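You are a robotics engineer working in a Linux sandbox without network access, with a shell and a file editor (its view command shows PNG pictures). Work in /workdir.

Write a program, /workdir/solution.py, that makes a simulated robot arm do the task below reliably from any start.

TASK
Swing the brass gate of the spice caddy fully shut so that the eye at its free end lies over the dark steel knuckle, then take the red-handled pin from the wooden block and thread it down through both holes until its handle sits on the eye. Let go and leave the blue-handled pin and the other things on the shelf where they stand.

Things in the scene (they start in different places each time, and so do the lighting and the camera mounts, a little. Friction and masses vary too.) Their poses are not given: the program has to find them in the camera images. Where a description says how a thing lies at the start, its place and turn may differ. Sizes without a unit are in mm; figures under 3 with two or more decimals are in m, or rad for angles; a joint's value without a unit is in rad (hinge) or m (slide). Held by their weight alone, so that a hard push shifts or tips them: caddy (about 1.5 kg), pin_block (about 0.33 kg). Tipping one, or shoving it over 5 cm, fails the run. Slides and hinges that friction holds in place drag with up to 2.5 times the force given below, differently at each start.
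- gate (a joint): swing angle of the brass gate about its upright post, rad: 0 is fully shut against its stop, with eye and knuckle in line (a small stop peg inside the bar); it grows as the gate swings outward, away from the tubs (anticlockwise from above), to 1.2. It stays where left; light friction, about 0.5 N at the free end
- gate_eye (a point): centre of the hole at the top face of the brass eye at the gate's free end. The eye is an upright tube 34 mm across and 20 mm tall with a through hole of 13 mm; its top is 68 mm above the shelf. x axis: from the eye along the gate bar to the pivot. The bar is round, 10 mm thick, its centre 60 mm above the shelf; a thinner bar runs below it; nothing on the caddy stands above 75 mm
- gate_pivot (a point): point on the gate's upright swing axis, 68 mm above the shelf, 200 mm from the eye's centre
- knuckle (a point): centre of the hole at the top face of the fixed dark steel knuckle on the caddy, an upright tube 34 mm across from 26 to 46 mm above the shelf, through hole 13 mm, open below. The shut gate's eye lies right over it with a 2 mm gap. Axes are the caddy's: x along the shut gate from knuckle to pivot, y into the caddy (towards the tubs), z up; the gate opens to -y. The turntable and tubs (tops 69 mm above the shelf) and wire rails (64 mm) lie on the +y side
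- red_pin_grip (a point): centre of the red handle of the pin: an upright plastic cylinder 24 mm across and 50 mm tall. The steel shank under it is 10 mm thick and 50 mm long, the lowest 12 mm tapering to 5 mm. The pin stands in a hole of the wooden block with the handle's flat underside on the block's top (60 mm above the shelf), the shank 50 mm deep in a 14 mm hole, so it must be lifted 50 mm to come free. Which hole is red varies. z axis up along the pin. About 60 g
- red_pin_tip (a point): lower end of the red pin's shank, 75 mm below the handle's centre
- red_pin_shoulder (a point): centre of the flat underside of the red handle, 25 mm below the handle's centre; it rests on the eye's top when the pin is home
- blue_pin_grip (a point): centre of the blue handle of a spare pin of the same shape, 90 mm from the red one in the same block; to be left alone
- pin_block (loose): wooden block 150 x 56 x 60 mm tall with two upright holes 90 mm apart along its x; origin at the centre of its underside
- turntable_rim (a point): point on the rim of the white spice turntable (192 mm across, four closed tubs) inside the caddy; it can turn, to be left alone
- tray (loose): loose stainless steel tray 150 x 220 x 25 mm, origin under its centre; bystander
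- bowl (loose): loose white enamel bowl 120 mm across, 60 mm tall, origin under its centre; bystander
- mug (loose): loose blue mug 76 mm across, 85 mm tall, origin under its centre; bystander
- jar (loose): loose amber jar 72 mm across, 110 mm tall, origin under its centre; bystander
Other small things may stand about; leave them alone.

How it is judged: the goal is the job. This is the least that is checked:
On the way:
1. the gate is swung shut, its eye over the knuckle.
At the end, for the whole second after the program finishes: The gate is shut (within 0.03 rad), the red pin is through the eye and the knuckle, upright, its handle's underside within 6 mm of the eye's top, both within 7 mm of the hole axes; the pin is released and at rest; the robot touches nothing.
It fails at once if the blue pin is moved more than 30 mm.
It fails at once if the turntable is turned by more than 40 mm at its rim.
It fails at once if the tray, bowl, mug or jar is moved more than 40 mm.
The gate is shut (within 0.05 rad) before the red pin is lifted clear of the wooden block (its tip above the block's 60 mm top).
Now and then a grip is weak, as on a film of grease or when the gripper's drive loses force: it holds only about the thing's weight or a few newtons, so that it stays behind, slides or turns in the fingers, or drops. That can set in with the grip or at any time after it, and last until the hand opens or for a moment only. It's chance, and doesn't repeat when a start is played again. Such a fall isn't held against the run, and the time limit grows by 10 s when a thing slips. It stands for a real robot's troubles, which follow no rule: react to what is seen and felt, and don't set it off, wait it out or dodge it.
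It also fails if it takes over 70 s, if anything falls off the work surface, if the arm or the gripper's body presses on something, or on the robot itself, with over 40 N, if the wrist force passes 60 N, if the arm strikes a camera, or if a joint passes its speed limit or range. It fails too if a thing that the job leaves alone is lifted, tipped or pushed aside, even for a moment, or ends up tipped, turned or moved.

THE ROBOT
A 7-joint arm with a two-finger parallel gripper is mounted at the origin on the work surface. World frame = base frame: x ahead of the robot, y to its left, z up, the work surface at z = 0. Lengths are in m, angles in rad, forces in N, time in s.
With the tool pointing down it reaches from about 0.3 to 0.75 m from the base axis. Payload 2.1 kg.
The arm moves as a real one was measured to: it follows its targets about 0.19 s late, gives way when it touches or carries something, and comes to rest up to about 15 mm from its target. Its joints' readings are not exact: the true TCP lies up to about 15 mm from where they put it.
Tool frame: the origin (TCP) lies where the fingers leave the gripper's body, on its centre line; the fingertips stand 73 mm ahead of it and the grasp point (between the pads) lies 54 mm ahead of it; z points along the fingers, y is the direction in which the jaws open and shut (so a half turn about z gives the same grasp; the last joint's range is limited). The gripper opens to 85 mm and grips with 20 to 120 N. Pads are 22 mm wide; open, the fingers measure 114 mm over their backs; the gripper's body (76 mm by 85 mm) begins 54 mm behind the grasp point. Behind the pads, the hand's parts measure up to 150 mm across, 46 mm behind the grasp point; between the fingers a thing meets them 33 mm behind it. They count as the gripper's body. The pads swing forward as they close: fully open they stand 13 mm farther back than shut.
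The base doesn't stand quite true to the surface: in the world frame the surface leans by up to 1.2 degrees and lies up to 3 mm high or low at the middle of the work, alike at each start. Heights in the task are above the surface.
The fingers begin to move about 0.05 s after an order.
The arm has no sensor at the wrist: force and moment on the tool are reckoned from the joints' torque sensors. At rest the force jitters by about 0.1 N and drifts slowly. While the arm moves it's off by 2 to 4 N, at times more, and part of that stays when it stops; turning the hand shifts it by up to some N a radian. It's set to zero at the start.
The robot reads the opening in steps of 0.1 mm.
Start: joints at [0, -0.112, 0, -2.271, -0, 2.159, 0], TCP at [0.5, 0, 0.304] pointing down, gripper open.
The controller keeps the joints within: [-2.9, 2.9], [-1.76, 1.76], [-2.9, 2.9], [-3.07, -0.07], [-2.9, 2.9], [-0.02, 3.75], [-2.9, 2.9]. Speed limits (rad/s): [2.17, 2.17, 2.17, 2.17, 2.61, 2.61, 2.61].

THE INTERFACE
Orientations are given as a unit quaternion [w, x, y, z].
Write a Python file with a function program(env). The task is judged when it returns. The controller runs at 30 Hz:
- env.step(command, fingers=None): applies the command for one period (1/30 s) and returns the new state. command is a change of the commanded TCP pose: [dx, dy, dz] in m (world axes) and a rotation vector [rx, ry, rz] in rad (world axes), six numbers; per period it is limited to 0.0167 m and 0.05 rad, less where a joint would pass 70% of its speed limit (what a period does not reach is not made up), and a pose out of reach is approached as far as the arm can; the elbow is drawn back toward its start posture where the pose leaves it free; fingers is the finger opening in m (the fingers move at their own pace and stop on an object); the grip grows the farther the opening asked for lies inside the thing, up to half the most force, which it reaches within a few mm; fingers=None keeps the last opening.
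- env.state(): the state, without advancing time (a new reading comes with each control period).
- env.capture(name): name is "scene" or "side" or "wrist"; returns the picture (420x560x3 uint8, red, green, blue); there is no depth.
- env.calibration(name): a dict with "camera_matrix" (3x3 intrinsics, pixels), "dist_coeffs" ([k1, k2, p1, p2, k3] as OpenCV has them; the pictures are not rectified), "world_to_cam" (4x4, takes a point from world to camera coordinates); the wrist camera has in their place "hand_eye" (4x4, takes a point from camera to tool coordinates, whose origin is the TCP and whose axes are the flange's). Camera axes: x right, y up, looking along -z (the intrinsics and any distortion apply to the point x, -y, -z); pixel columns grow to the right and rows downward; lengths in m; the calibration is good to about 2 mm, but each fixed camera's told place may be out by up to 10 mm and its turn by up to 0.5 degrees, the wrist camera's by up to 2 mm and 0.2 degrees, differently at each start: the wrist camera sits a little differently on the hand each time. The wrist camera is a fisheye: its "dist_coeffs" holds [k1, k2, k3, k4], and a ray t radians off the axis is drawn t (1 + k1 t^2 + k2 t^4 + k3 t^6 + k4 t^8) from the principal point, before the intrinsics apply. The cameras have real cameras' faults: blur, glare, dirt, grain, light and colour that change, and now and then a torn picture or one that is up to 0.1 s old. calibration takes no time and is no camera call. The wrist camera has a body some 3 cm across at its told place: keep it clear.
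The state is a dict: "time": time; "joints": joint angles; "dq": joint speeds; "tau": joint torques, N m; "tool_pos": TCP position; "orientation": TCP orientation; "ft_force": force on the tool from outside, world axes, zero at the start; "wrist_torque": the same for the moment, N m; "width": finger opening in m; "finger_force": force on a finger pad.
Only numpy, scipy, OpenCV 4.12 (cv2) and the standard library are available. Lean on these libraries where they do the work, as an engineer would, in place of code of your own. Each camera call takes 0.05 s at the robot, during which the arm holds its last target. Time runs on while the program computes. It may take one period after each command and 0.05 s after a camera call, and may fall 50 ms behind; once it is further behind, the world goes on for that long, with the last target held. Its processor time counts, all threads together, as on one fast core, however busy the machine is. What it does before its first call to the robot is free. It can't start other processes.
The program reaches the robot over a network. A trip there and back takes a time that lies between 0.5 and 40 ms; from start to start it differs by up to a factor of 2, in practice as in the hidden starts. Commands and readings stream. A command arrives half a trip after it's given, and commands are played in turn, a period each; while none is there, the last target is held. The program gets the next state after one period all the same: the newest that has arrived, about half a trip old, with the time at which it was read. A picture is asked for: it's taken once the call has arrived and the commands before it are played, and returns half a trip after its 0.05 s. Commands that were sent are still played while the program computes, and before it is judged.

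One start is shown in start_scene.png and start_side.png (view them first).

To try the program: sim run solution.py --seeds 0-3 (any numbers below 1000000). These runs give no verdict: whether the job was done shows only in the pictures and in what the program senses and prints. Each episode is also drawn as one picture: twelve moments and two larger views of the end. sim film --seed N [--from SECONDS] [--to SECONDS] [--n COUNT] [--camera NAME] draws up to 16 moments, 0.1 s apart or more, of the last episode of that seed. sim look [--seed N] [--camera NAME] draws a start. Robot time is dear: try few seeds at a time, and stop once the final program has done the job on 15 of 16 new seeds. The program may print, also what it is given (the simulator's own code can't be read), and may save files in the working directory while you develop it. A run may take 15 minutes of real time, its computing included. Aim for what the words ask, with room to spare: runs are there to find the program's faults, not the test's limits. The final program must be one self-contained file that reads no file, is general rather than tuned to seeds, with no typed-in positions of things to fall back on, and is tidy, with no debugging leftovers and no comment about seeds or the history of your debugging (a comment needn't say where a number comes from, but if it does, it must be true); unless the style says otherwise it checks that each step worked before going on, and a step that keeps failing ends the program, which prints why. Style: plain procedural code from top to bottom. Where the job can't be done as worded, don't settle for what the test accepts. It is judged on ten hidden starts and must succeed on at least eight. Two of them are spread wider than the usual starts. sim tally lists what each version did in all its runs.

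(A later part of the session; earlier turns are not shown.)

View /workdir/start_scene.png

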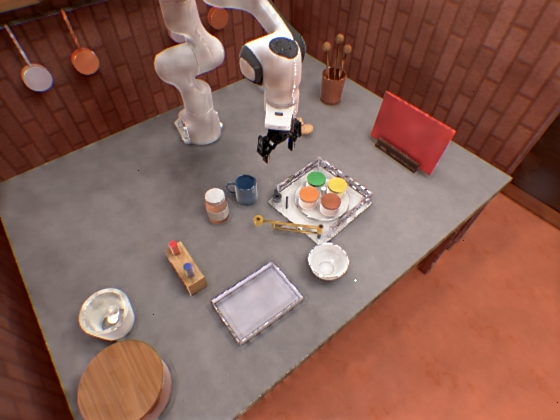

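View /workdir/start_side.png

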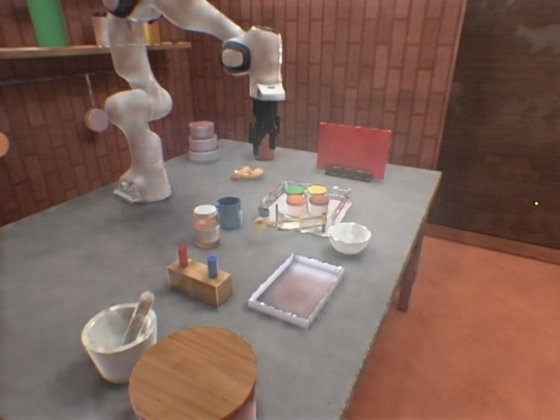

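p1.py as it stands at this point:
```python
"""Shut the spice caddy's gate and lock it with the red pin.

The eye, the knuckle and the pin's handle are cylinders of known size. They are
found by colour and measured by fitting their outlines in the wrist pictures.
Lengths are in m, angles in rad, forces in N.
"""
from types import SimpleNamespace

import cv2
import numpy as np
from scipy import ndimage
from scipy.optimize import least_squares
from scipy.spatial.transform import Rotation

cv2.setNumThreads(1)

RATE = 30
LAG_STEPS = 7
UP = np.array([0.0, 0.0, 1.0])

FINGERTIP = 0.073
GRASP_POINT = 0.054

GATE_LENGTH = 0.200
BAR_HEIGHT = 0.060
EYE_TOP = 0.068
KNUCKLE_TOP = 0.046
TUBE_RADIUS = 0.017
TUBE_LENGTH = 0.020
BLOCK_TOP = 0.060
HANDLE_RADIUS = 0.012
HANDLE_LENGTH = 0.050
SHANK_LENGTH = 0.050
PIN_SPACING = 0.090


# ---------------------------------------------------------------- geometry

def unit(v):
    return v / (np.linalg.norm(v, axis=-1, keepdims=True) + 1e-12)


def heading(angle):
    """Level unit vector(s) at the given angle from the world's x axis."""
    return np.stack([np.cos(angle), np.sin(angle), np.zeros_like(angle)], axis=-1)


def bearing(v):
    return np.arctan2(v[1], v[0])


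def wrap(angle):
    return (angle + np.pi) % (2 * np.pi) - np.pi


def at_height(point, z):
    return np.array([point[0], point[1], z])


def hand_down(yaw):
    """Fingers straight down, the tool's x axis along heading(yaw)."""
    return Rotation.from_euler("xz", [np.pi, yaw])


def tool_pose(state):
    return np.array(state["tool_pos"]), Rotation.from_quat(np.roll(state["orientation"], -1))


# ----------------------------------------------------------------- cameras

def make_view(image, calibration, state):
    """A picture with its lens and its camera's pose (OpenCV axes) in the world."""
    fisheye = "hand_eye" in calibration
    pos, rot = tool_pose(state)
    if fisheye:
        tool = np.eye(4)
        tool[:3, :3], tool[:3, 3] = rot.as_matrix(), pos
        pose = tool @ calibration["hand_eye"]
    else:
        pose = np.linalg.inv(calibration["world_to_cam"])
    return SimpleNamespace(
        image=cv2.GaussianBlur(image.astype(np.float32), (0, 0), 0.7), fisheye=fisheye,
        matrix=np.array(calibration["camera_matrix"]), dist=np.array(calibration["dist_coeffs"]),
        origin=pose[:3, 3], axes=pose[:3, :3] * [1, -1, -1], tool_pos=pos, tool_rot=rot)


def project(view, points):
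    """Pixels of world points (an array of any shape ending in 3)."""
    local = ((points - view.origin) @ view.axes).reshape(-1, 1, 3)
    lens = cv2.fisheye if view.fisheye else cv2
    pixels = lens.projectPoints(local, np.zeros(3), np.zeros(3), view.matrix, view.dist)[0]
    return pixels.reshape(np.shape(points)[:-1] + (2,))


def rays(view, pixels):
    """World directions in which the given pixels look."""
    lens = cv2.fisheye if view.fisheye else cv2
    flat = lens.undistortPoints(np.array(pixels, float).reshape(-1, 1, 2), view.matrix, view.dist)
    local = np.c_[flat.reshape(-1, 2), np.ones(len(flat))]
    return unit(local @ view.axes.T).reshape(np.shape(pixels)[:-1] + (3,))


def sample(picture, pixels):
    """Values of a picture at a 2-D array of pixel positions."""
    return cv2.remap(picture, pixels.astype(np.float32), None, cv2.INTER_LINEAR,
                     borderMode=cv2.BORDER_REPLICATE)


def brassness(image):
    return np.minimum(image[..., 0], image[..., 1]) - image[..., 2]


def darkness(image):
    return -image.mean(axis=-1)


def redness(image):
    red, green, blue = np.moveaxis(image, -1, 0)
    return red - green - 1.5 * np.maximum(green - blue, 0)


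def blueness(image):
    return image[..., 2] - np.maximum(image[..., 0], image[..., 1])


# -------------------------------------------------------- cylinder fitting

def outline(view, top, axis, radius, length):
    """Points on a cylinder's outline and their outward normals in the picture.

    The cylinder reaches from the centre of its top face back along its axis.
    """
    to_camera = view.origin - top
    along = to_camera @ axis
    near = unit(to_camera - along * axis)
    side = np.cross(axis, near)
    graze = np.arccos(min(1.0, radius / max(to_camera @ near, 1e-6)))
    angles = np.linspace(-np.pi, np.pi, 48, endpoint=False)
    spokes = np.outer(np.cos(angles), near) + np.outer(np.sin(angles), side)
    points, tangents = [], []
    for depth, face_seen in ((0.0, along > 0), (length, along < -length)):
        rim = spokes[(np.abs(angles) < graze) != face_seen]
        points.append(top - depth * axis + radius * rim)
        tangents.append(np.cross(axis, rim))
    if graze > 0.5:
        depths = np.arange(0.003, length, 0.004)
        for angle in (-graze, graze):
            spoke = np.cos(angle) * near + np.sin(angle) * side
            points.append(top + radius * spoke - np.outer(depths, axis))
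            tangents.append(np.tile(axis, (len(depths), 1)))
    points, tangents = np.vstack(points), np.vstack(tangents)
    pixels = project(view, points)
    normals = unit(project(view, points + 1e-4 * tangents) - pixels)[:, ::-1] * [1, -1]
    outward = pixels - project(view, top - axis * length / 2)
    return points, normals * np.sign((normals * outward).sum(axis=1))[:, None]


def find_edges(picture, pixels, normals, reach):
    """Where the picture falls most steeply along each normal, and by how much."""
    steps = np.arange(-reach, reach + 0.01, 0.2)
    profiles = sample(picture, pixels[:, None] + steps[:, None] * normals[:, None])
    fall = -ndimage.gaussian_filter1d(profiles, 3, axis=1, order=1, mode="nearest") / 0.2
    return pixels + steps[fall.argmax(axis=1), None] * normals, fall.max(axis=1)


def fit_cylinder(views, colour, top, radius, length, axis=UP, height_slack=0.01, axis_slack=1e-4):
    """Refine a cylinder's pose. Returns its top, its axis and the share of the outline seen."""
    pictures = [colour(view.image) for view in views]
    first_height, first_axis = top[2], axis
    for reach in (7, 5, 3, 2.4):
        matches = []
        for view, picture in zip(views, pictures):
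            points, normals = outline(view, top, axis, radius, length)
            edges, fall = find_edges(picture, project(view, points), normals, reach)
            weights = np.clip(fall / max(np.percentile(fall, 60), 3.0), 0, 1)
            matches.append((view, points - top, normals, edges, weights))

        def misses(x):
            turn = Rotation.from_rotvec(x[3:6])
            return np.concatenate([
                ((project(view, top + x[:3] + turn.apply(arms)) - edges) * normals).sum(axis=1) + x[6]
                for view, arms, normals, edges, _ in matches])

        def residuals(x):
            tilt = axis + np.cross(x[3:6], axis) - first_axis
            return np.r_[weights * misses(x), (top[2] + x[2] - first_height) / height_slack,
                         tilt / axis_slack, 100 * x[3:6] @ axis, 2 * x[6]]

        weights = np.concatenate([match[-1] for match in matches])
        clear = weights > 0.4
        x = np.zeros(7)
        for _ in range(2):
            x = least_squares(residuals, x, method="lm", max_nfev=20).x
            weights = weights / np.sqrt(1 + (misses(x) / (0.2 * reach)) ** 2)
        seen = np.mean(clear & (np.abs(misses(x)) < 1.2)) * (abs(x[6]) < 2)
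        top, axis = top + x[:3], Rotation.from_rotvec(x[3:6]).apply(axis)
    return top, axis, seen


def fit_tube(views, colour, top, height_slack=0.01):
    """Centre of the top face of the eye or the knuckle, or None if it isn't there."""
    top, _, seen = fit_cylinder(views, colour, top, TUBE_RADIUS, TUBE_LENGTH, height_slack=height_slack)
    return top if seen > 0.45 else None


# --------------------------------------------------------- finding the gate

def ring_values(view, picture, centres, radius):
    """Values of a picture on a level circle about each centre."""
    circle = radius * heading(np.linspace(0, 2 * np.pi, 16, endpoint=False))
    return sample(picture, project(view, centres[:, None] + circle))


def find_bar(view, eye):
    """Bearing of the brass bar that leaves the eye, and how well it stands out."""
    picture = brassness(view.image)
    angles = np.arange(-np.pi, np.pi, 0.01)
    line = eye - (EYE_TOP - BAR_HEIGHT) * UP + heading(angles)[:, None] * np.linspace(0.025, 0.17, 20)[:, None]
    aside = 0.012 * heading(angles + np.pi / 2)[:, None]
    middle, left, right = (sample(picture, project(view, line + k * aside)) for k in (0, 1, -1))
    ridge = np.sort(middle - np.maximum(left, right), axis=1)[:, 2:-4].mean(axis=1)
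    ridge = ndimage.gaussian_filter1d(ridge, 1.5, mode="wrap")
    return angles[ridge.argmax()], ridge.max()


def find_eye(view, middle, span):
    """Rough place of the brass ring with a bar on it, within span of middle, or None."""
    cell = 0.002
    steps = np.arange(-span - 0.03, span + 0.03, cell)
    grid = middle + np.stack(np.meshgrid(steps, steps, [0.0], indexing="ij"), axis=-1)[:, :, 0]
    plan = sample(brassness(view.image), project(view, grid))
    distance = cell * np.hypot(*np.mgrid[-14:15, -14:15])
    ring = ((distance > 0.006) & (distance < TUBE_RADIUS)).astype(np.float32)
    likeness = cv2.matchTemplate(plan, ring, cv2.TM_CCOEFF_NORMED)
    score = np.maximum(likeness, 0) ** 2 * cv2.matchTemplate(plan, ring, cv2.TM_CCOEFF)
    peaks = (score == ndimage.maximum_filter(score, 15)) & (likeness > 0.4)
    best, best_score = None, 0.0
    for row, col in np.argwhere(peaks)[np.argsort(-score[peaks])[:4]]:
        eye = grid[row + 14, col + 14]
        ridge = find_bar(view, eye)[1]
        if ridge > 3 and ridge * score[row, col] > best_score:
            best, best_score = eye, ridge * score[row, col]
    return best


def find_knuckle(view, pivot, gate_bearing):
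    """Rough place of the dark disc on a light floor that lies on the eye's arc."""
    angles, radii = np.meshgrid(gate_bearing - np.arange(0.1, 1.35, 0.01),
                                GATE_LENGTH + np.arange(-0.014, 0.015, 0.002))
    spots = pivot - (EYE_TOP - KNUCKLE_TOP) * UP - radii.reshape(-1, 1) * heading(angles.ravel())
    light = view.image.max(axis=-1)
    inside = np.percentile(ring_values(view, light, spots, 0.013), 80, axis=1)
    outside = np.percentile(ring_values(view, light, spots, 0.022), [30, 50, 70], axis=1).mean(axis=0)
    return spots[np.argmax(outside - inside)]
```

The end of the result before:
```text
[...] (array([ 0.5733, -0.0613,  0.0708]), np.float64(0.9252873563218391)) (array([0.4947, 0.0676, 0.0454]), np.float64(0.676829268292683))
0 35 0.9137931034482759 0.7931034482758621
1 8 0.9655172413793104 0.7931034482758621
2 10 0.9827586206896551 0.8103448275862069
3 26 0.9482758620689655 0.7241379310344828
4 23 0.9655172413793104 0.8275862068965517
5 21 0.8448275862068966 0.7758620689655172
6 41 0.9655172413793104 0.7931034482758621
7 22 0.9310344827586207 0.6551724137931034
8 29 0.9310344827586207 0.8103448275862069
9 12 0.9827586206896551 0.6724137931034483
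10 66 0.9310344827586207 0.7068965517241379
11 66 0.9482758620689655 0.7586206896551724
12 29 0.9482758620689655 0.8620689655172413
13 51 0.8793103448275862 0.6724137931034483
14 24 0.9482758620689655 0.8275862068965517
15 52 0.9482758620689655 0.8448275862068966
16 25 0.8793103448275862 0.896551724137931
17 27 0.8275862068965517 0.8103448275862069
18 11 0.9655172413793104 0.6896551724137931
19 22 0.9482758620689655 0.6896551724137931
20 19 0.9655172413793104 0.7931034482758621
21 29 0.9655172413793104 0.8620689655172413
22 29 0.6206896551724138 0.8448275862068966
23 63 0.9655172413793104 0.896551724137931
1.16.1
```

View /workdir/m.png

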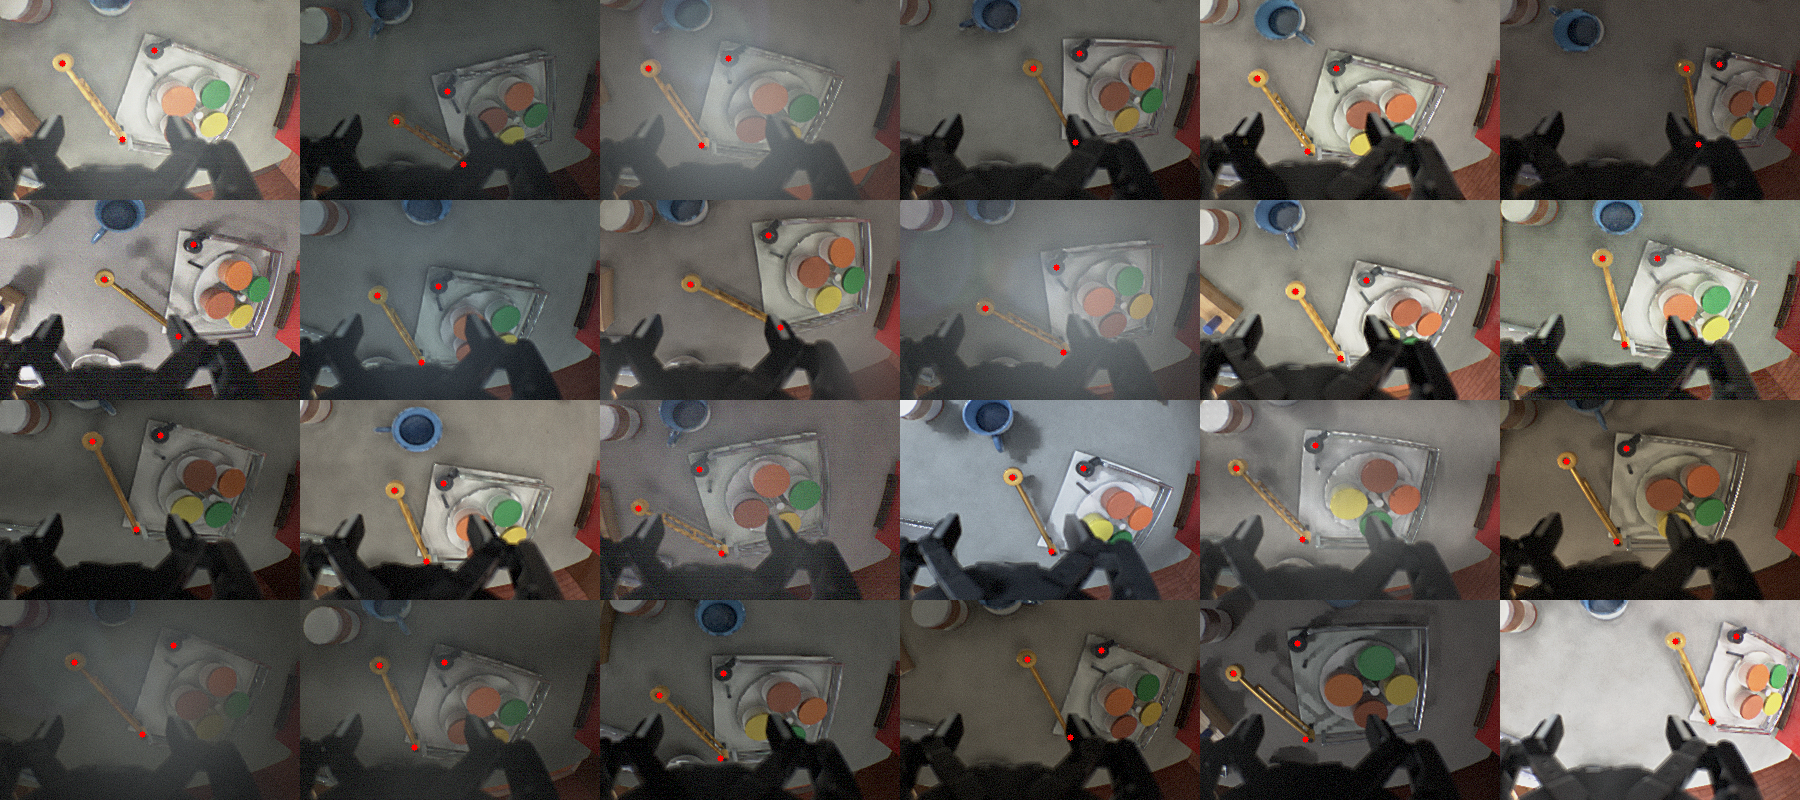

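```bash
cd /workdir; cat > p2.py <<'E'


# ---------------------------------------------------------- finding the pin

def find_standing_pin(view, level):
    """Rough top of the red handle that stands 90 mm from a blue one, or None."""
    cell = 0.004
    steps = np.arange(-0.32, 0.32, cell)
    grid = at_height(view.origin, level + BLOCK_TOP) + np.stack(
        np.meshgrid(steps, steps, [0.0], indexing="ij"), axis=-1)[:, :, 0]
    layers = [project(view, grid + z * UP) for z in (0.008, 0.025, 0.045)]
    disc = cv2.getStructuringElement(cv2.MORPH_ELLIPSE, (11, 11))
    red, blue = (cv2.morphologyEx(cv2.blur(np.min([sample(picture, layer) for layer in layers], axis=0), (3, 3)),
                                  cv2.MORPH_TOPHAT, disc)
                 for picture in (np.maximum(redness(view.image), 0), blueness(view.image)))
    ring = np.abs(cell * np.hypot(*np.mgrid[-25:26, -25:26]) - PIN_SPACING) < 0.006
    blue = cv2.dilate(blue, ring.astype(np.uint8))
    best = np.unravel_index(np.argmax(red * np.sqrt(blue)), red.shape)
    print('pin', red[best], blue[best])  #D
    return grid[best] + HANDLE_LENGTH * UP if red[best] > 10 and blue[best] > 5 else None


# ------------------------------------------------------------------ motion

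def connect(env):
    """The arm's working data. `aim` is the pose wanted, `sent` the pose ordered."""
    state = env.state()
    pos, rot = tool_pose(state)
    return SimpleNamespace(
        env=env, state=state, aim_pos=pos, aim_rot=rot, sent_pos=pos, sent_rot=rot,
        aims=[(pos, rot)] * LAG_STEPS, trim=np.zeros(6), forces=[np.zeros(3)],
        calibration={name: env.calibration(name) for name in ("scene", "side", "wrist")})


def tick(arm, fingers=None, servo=True):
    """One control period. With servo, a slow trim takes out what joint friction leaves."""
    arm.aims.append((arm.aim_pos, arm.aim_rot))
    due_pos, due_rot = arm.aims.pop(0)
    if servo and np.linalg.norm(due_pos - arm.aim_pos) < 0.02 and (due_rot.inv() * arm.aim_rot).magnitude() < 0.06:
        pos, rot = tool_pose(arm.state)
        arm.trim[:3] += np.clip(0.12 * (due_pos - pos), -4e-4, 4e-4)
        arm.trim[3:] += np.clip(0.08 * (due_rot * rot.inv()).as_rotvec(), -0.002, 0.002)
        arm.trim = np.r_[np.clip(arm.trim[:3], -0.018, 0.018), np.clip(arm.trim[3:], -0.06, 0.06)]
    pos, rot = arm.aim_pos + arm.trim[:3], Rotation.from_rotvec(arm.trim[3:]) * arm.aim_rot
    arm.state = arm.env.step(np.r_[pos - arm.sent_pos, (rot * arm.sent_rot.inv()).as_rotvec()], fingers)
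    arm.sent_pos, arm.sent_rot = pos, rot
    arm.forces = arm.forces[-15:] + [np.array(arm.state["ft_force"])]


def force(arm, periods=4):
    return np.mean(arm.forces[-periods:], axis=0)


def wait(arm, seconds, fingers=None, servo=False):
    for _ in range(round(seconds * RATE)):
        tick(arm, fingers, servo)


def move(arm, pos, rot=None, speed=0.3, fingers=None, servo=True, stop=None):
    """Move the TCP smoothly along a line. Returns False if stop() ended the move early."""
    from_pos, from_rot = arm.aim_pos, arm.aim_rot
    turn = np.zeros(3) if rot is None else (rot * from_rot.inv()).as_rotvec()
    seconds = 0.3 + max(np.linalg.norm(pos - from_pos) / speed, np.linalg.norm(turn) / 0.85)
    for u in np.linspace(0, 1, round(seconds * RATE) + 1)[1:]:
        share = u * u * (3 - 2 * u)
        arm.aim_pos = from_pos + share * (pos - from_pos)
        arm.aim_rot = Rotation.from_rotvec(share * turn) * from_rot
        tick(arm, fingers, servo)
        if stop is not None and stop():
            return False
    return True


def pressing(arm, limit):
    """A stop condition: the hand is pushed up by more than limit, compared with now."""
    free = force(arm, 8)[2]
    return lambda: force(arm, 3)[2] - free > limit


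def settle(arm, tolerance=0.001, seconds=1.2):
    """Servo until the TCP is where it is wanted."""
    for period in range(round(seconds * RATE)):
        tick(arm)
        if period >= LAG_STEPS and np.linalg.norm(arm.state["tool_pos"] - arm.aim_pos) < tolerance:
            break


def look(arm, camera="wrist"):
    """Let the arm come to rest, then take the median of three pictures."""
    still = 0
    for _ in range(RATE):
        before = np.array(arm.state["joints"])
        tick(arm, servo=False)
        still = still + 1 if np.abs(arm.state["joints"] - before).max() < 4e-4 else 0
        if still >= 3:
            break
    a, b, c = (arm.env.capture(camera) for _ in range(3))
    tick(arm, servo=False)
    median = np.maximum(np.minimum(a, b), np.minimum(np.maximum(a, b), c))
    SHOTS.append((camera, arm.state, median))  #D
    return make_view(median, arm.calibration[camera], arm.state)


# -------------------------------------------------------------------- gate

def camera_over(arm, point, yaw, tcp_height):
    """TCP position that puts the wrist camera straight above a point."""
    offset = hand_down(yaw).apply(arm.calibration["wrist"]["hand_eye"][:3, 3])
    return at_height(point - offset, tcp_height)


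def survey_gate(arm):
    """Find the gate from above. Returns the tops of eye, knuckle and pivot."""
    for shift in ([0, 0, 0], [0.1, 0.08, 0], [0, -0.16, 0], [-0.05, 0.25, 0]):
        if any(shift):
            move(arm, at_height(arm.aim_pos + shift, 0.3), hand_down(0.0), fingers=0.0)
        view = look(arm)
        eye = find_eye(view, at_height(view.tool_pos, EYE_TOP), 0.27)
        if eye is None:
            continue
        along = find_bar(view, eye)[0]
        middle = eye + 0.04 * heading(along)
        views = []
        for aside in (0.11, 0.0):
            spot = middle + aside * heading(along + np.pi / 2)
            move(arm, camera_over(arm, spot, along, 0.21), hand_down(along), fingers=0.0)
            views.append(look(arm))
        eye = fit_tube(views, brassness, eye)
        print('eye', eye)  #D
        if eye is None:
            continue
        along = find_bar(views[1], eye, 0.13)[0]
        pivot = eye + GATE_LENGTH * heading(along)
        knuckle = fit_tube(views[:1], darkness, find_knuckle(views[0], pivot, along), 0.0005)
        print('knuckle', knuckle, pivot)  #D
        if knuckle is not None and abs(np.linalg.norm((pivot - knuckle)[:2]) - GATE_LENGTH) < 0.012:
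            print('radius', np.linalg.norm((pivot - knuckle)[:2]))  #D
            return eye, knuckle, pivot
    raise RuntimeError("the gate's eye and the knuckle could not be found")


def pusher_position(pivot, angle, clearance=0.0):
    """TCP position at which the shut fingers lie beside the bar of a gate with this bearing."""
    beside = pivot - PUSH_RADIUS * heading(angle) - (PUSH_OFFSET + clearance) * heading(angle + np.pi / 2)
    return beside + (FINGERTIP + PUSH_HEIGHT - EYE_TOP) * UP


def sweep(arm, pivot, start, end):
    """Push the gate round its pivot from one bearing to another."""
    free = force(arm, 8)
    for u in np.linspace(0, 1, round((0.6 + abs(start - end) / 0.5) * RATE))[1:]:
        share = u * u * (3 - 2 * u)
        angle = start + share * (end - start)
        arm.aim_pos = pusher_position(pivot, angle, PUSH_CLEARANCE * (1 - share))
        arm.aim_rot = hand_down(angle)
        tick(arm)
        if np.linalg.norm(force(arm) - free) > 10:
            return False
    return True


PUSH_RADIUS = 0.130
PUSH_OFFSET = 0.013
PUSH_HEIGHT = 0.048
PUSH_CLEARANCE = 0.016


def push_gate(arm, eye, knuckle, pivot):
    """Push the gate shut. Returns the eye's top if it was seen to arrive over the knuckle."""
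    start, shut = bearing(pivot - eye), bearing(pivot - knuckle)
    beside = pusher_position(pivot, start, PUSH_CLEARANCE)
    move(arm, beside + 0.045 * UP, hand_down(start), fingers=0.0)
    settle(arm, 0.003)
    if not move(arm, beside, speed=0.08, stop=pressing(arm, 7)):
        return None
    if not sweep(arm, pivot, start, min(start, shut + 0.24)):
        return None
    view = look(arm)
    if start > shut + 0.2:
        knuckle = fit_tube([view], darkness, knuckle, 0.0005)
        print('knuckle', knuckle)  #D
        if knuckle is None:
            return None
    inward = heading(shut + np.pi / 2)
    move(arm, pusher_position(pivot, shut + 0.06), hand_down(shut + 0.06), speed=0.05)
    eye = at_height(knuckle, eye[2]) - 0.06 * GATE_LENGTH * inward
    for _ in range(6):
        view = look(arm)
        eye = find_eye(view, eye, 0.03)
        eye = None if eye is None else fit_tube([view], brassness, eye, 0.0005)
        if eye is None:
            return None
        gap = (knuckle - eye) @ inward
        print('gap', arm.state['time'], gap, (knuckle - eye) @ heading(shut), force(arm), fit_tube([view], brassness, eye))  #D
        if gap < 0.0008:
            return eye
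        goal = view.tool_pos @ inward + gap * PUSH_RADIUS / GATE_LENGTH + 0.0005
        free = force(arm, 8)
        for _ in range(3 * RATE):
            arm.aim_pos = arm.aim_pos + 0.008 / RATE * inward
            tick(arm, servo=False)
            print('   ', round((arm.state["tool_pos"] @ inward - goal) * 1000, 1), round((free - force(arm, 1)) @ inward, 1), end=';')  #D
            if arm.state["tool_pos"] @ inward > goal or (free - force(arm)) @ inward > 4:
                break
    return None


def shut_gate(arm):
    """Swing the gate shut. Returns the top of its eye and the gate's bearing."""
    for _ in range(3):
        eye, knuckle, pivot = survey_gate(arm)
        eye = push_gate(arm, eye, knuckle, pivot)
        move(arm, arm.aim_pos + arm.aim_rot.apply([0, 0.015, 0]), speed=0.1)
        move(arm, at_height(arm.aim_pos, 0.24))
        if eye is not None:
            return eye, bearing(pivot - knuckle)
    raise RuntimeError("the gate could not be pushed shut")


def program(env):
    arm = connect(env)
    eye, yaw = shut_gate(arm)
    level = eye[2] - EYE_TOP
    move(arm, np.array([.55, -.2, .3]), hand_down(0.0), fingers=0.055)
    view = look(arm)
    top = find_standing_pin(view, level)
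    views = []
    for aside in (0.1, 0.0):
        move(arm, top + [0, aside, FINGERTIP + 0.03])
        views.append(look(arm))
    top, _, seen = fit_cylinder(views, redness, top, HANDLE_RADIUS, HANDLE_LENGTH)
    print(top, seen, fit_cylinder(views[1:], redness, top, HANDLE_RADIUS, HANDLE_LENGTH))
    move(arm, top + (GRASP_POINT + 0.01) * UP, speed=0.08)
    settle(arm)
    view = look(arm)
    print(fit_cylinder([view], redness, top, HANDLE_RADIUS, HANDLE_LENGTH))
    top, _, seen = fit_cylinder([view], redness, top, HANDLE_RADIUS, HANDLE_LENGTH, height_slack=0.0005)
    move(arm, top + (GRASP_POINT - 0.018) * UP, speed=0.05)
    settle(arm)
    print(top, seen, arm.state['tool_pos'] - arm.aim_pos)
    look(arm)
    for i in range(24):
        tick(arm, 0.0, False); print(arm.state['width'], round(arm.state['finger_force'],1), end=';')
    look(arm)
    move(arm, arm.aim_pos + 0.075 * UP, speed=0.06)
    look(arm)
    move(arm, arm.aim_pos + 0.05 * UP)
    look(arm)
    move(arm, at_height(eye, arm.aim_pos[2]))
    look(arm)
    for dx in (0.03, 0):
        move(arm, eye + [dx, 0, .136 + .02])
        settle(arm)
        look(arm)
    move(arm, eye + [0, 0, .136 + .006])
    settle(arm)
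    look(arm)
E
cat > build.sh <<'E'
cat p[1-9].py > full.py
grep -v '#D$' full.py > solution.py
cat full.py - > dev.py <<'F'

import pickle, traceback
np.set_printoptions(precision=4,suppress=True,linewidth=170,legacy='1.25')
SHOTS=[]; LOG=[]
_program=program; _tick=tick
def tick(arm,*a,**k):
    _tick(arm,*a,**k); LOG.append((arm.aim_pos,arm.sent_pos,arm.state))
def program(env):
    cal={n:env.calibration(n) for n in ('scene','side','wrist')}
    name='d/run_%d.pkl'%(abs(cal['scene']['world_to_cam'][0,3])*1e6); print(name)
    try: _program(env)
    except Exception: print(traceback.format_exc())
    finally: pickle.dump((cal,SHOTS,LOG),open(name,'wb'))
F
E
python - <<'E'
s=open('p1.py').read()
s=s.replace("def find_bar(view, eye):","def find_bar(view, eye, length=0.15):").replace("np.linspace(0.025, 0.17, 20)","np.linspace(0.025, length, 20)").replace("ridge = find_bar(view, eye)[1]","ridge = find_bar(view, eye, 0.07)[1]")
open('p1.py','w').write(s)
E
cat > show.py <<'E'
import sys,pickle,cv2,numpy as np,glob,os
f=sys.argv[1]; f=max(glob.glob('d/run*'),key=os.path.getmtime) if f=='-' else f'd/run_{f}.pkl'
cal,shots,log=pickle.load(open(f,'rb'))
sel=eval('list(range(len(shots)))['+sys.argv[2]+']'); crop=len(sys.argv)>3
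T=[]
for i in sel:
    im=shots[i][2][...,::-1].copy()
    if crop: im=cv2.resize(im[170:320,220:340],None,fx=4,fy=4,interpolation=cv2.INTER_CUBIC)
    cv2.putText(im,'%d %.1f'%(i,shots[i][1]['time']),(5,20),0,.7,(0,255,0),2); T.append(im)
while len(T)%4: T.append(T[0]*0)
cv2.imwrite('m2.png' if crop else 'm.png',np.vstack([np.hstack(T[i:i+4]) for i in range(0,len(T),4)]))
E
sh build.sh; sim run dev.py --seeds 0; python show.py - :; python show.py - -8: c
```

View /workdir/m.png

View /workdir/m2.png

```text
seed 0: ran (36.98 s, 0.12 s of it while the program computed)
  peaks (forces smoothed over 0.04 s; joint_speed as a share of its limit): {'wrist_N': 2.52, 'joint_speed': 0.45}
  printed:
    d/run_336440.pkl
    eye [ 0.4792 -0.0897  0.0755]
    knuckle [0.4616 0.0672 0.0535] [0.6529 0.0094 0.0755]
    radius 0.19984295798933743
    knuckle [0.4592 0.0652 0.0533]
    gap 9.6417 -0.0014587722627473518 0.0007192121992069622 [ 0.3554 -1.9712 -0.7457] [0.4597 0.0678 0.0677]
    pin 45.76948 92.91521
    [ 0.6625 -0.203   0.1229] 0.7013888888888888 (array([ 0.6636, -0.2028,  0.1144]), array([-0.,  0.,  1.]), 0.5416666666666666)
    (array([ 0.6635, -0.2023,  0.1157]), array([-0.,  0.,  1.]), 0.5138888888888888)
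    [ 0.6591 -0.2021  0.1228] 0.5 [ 0.002  -0.0005 -0.0004]
    0.054948000000000004 0.0;0.054948000000000004 0.0;0.05358 0.0;0.049134000000000004 0.0;0.044232 0.0;0.039330000000000004 0.0;0.034314000000000004 0.0;0.029298 0.0;0.024282 0.8;0.022686 58.6;0.022686 58.6;0.022686 58.6;0.022686 58.7;0.022686 58.7;0.022686 58.7;0.022686 58.7;0.022686 58.7;0.022686 58.7;0.022686 58.7;0.022686 58.7;0.022686 58.7;0.022686 58.7;0.022686 58.7;0.022686 58.7;
seed 0 drawn, picture: /workdir/pics/film_5_0.png
1 run
```

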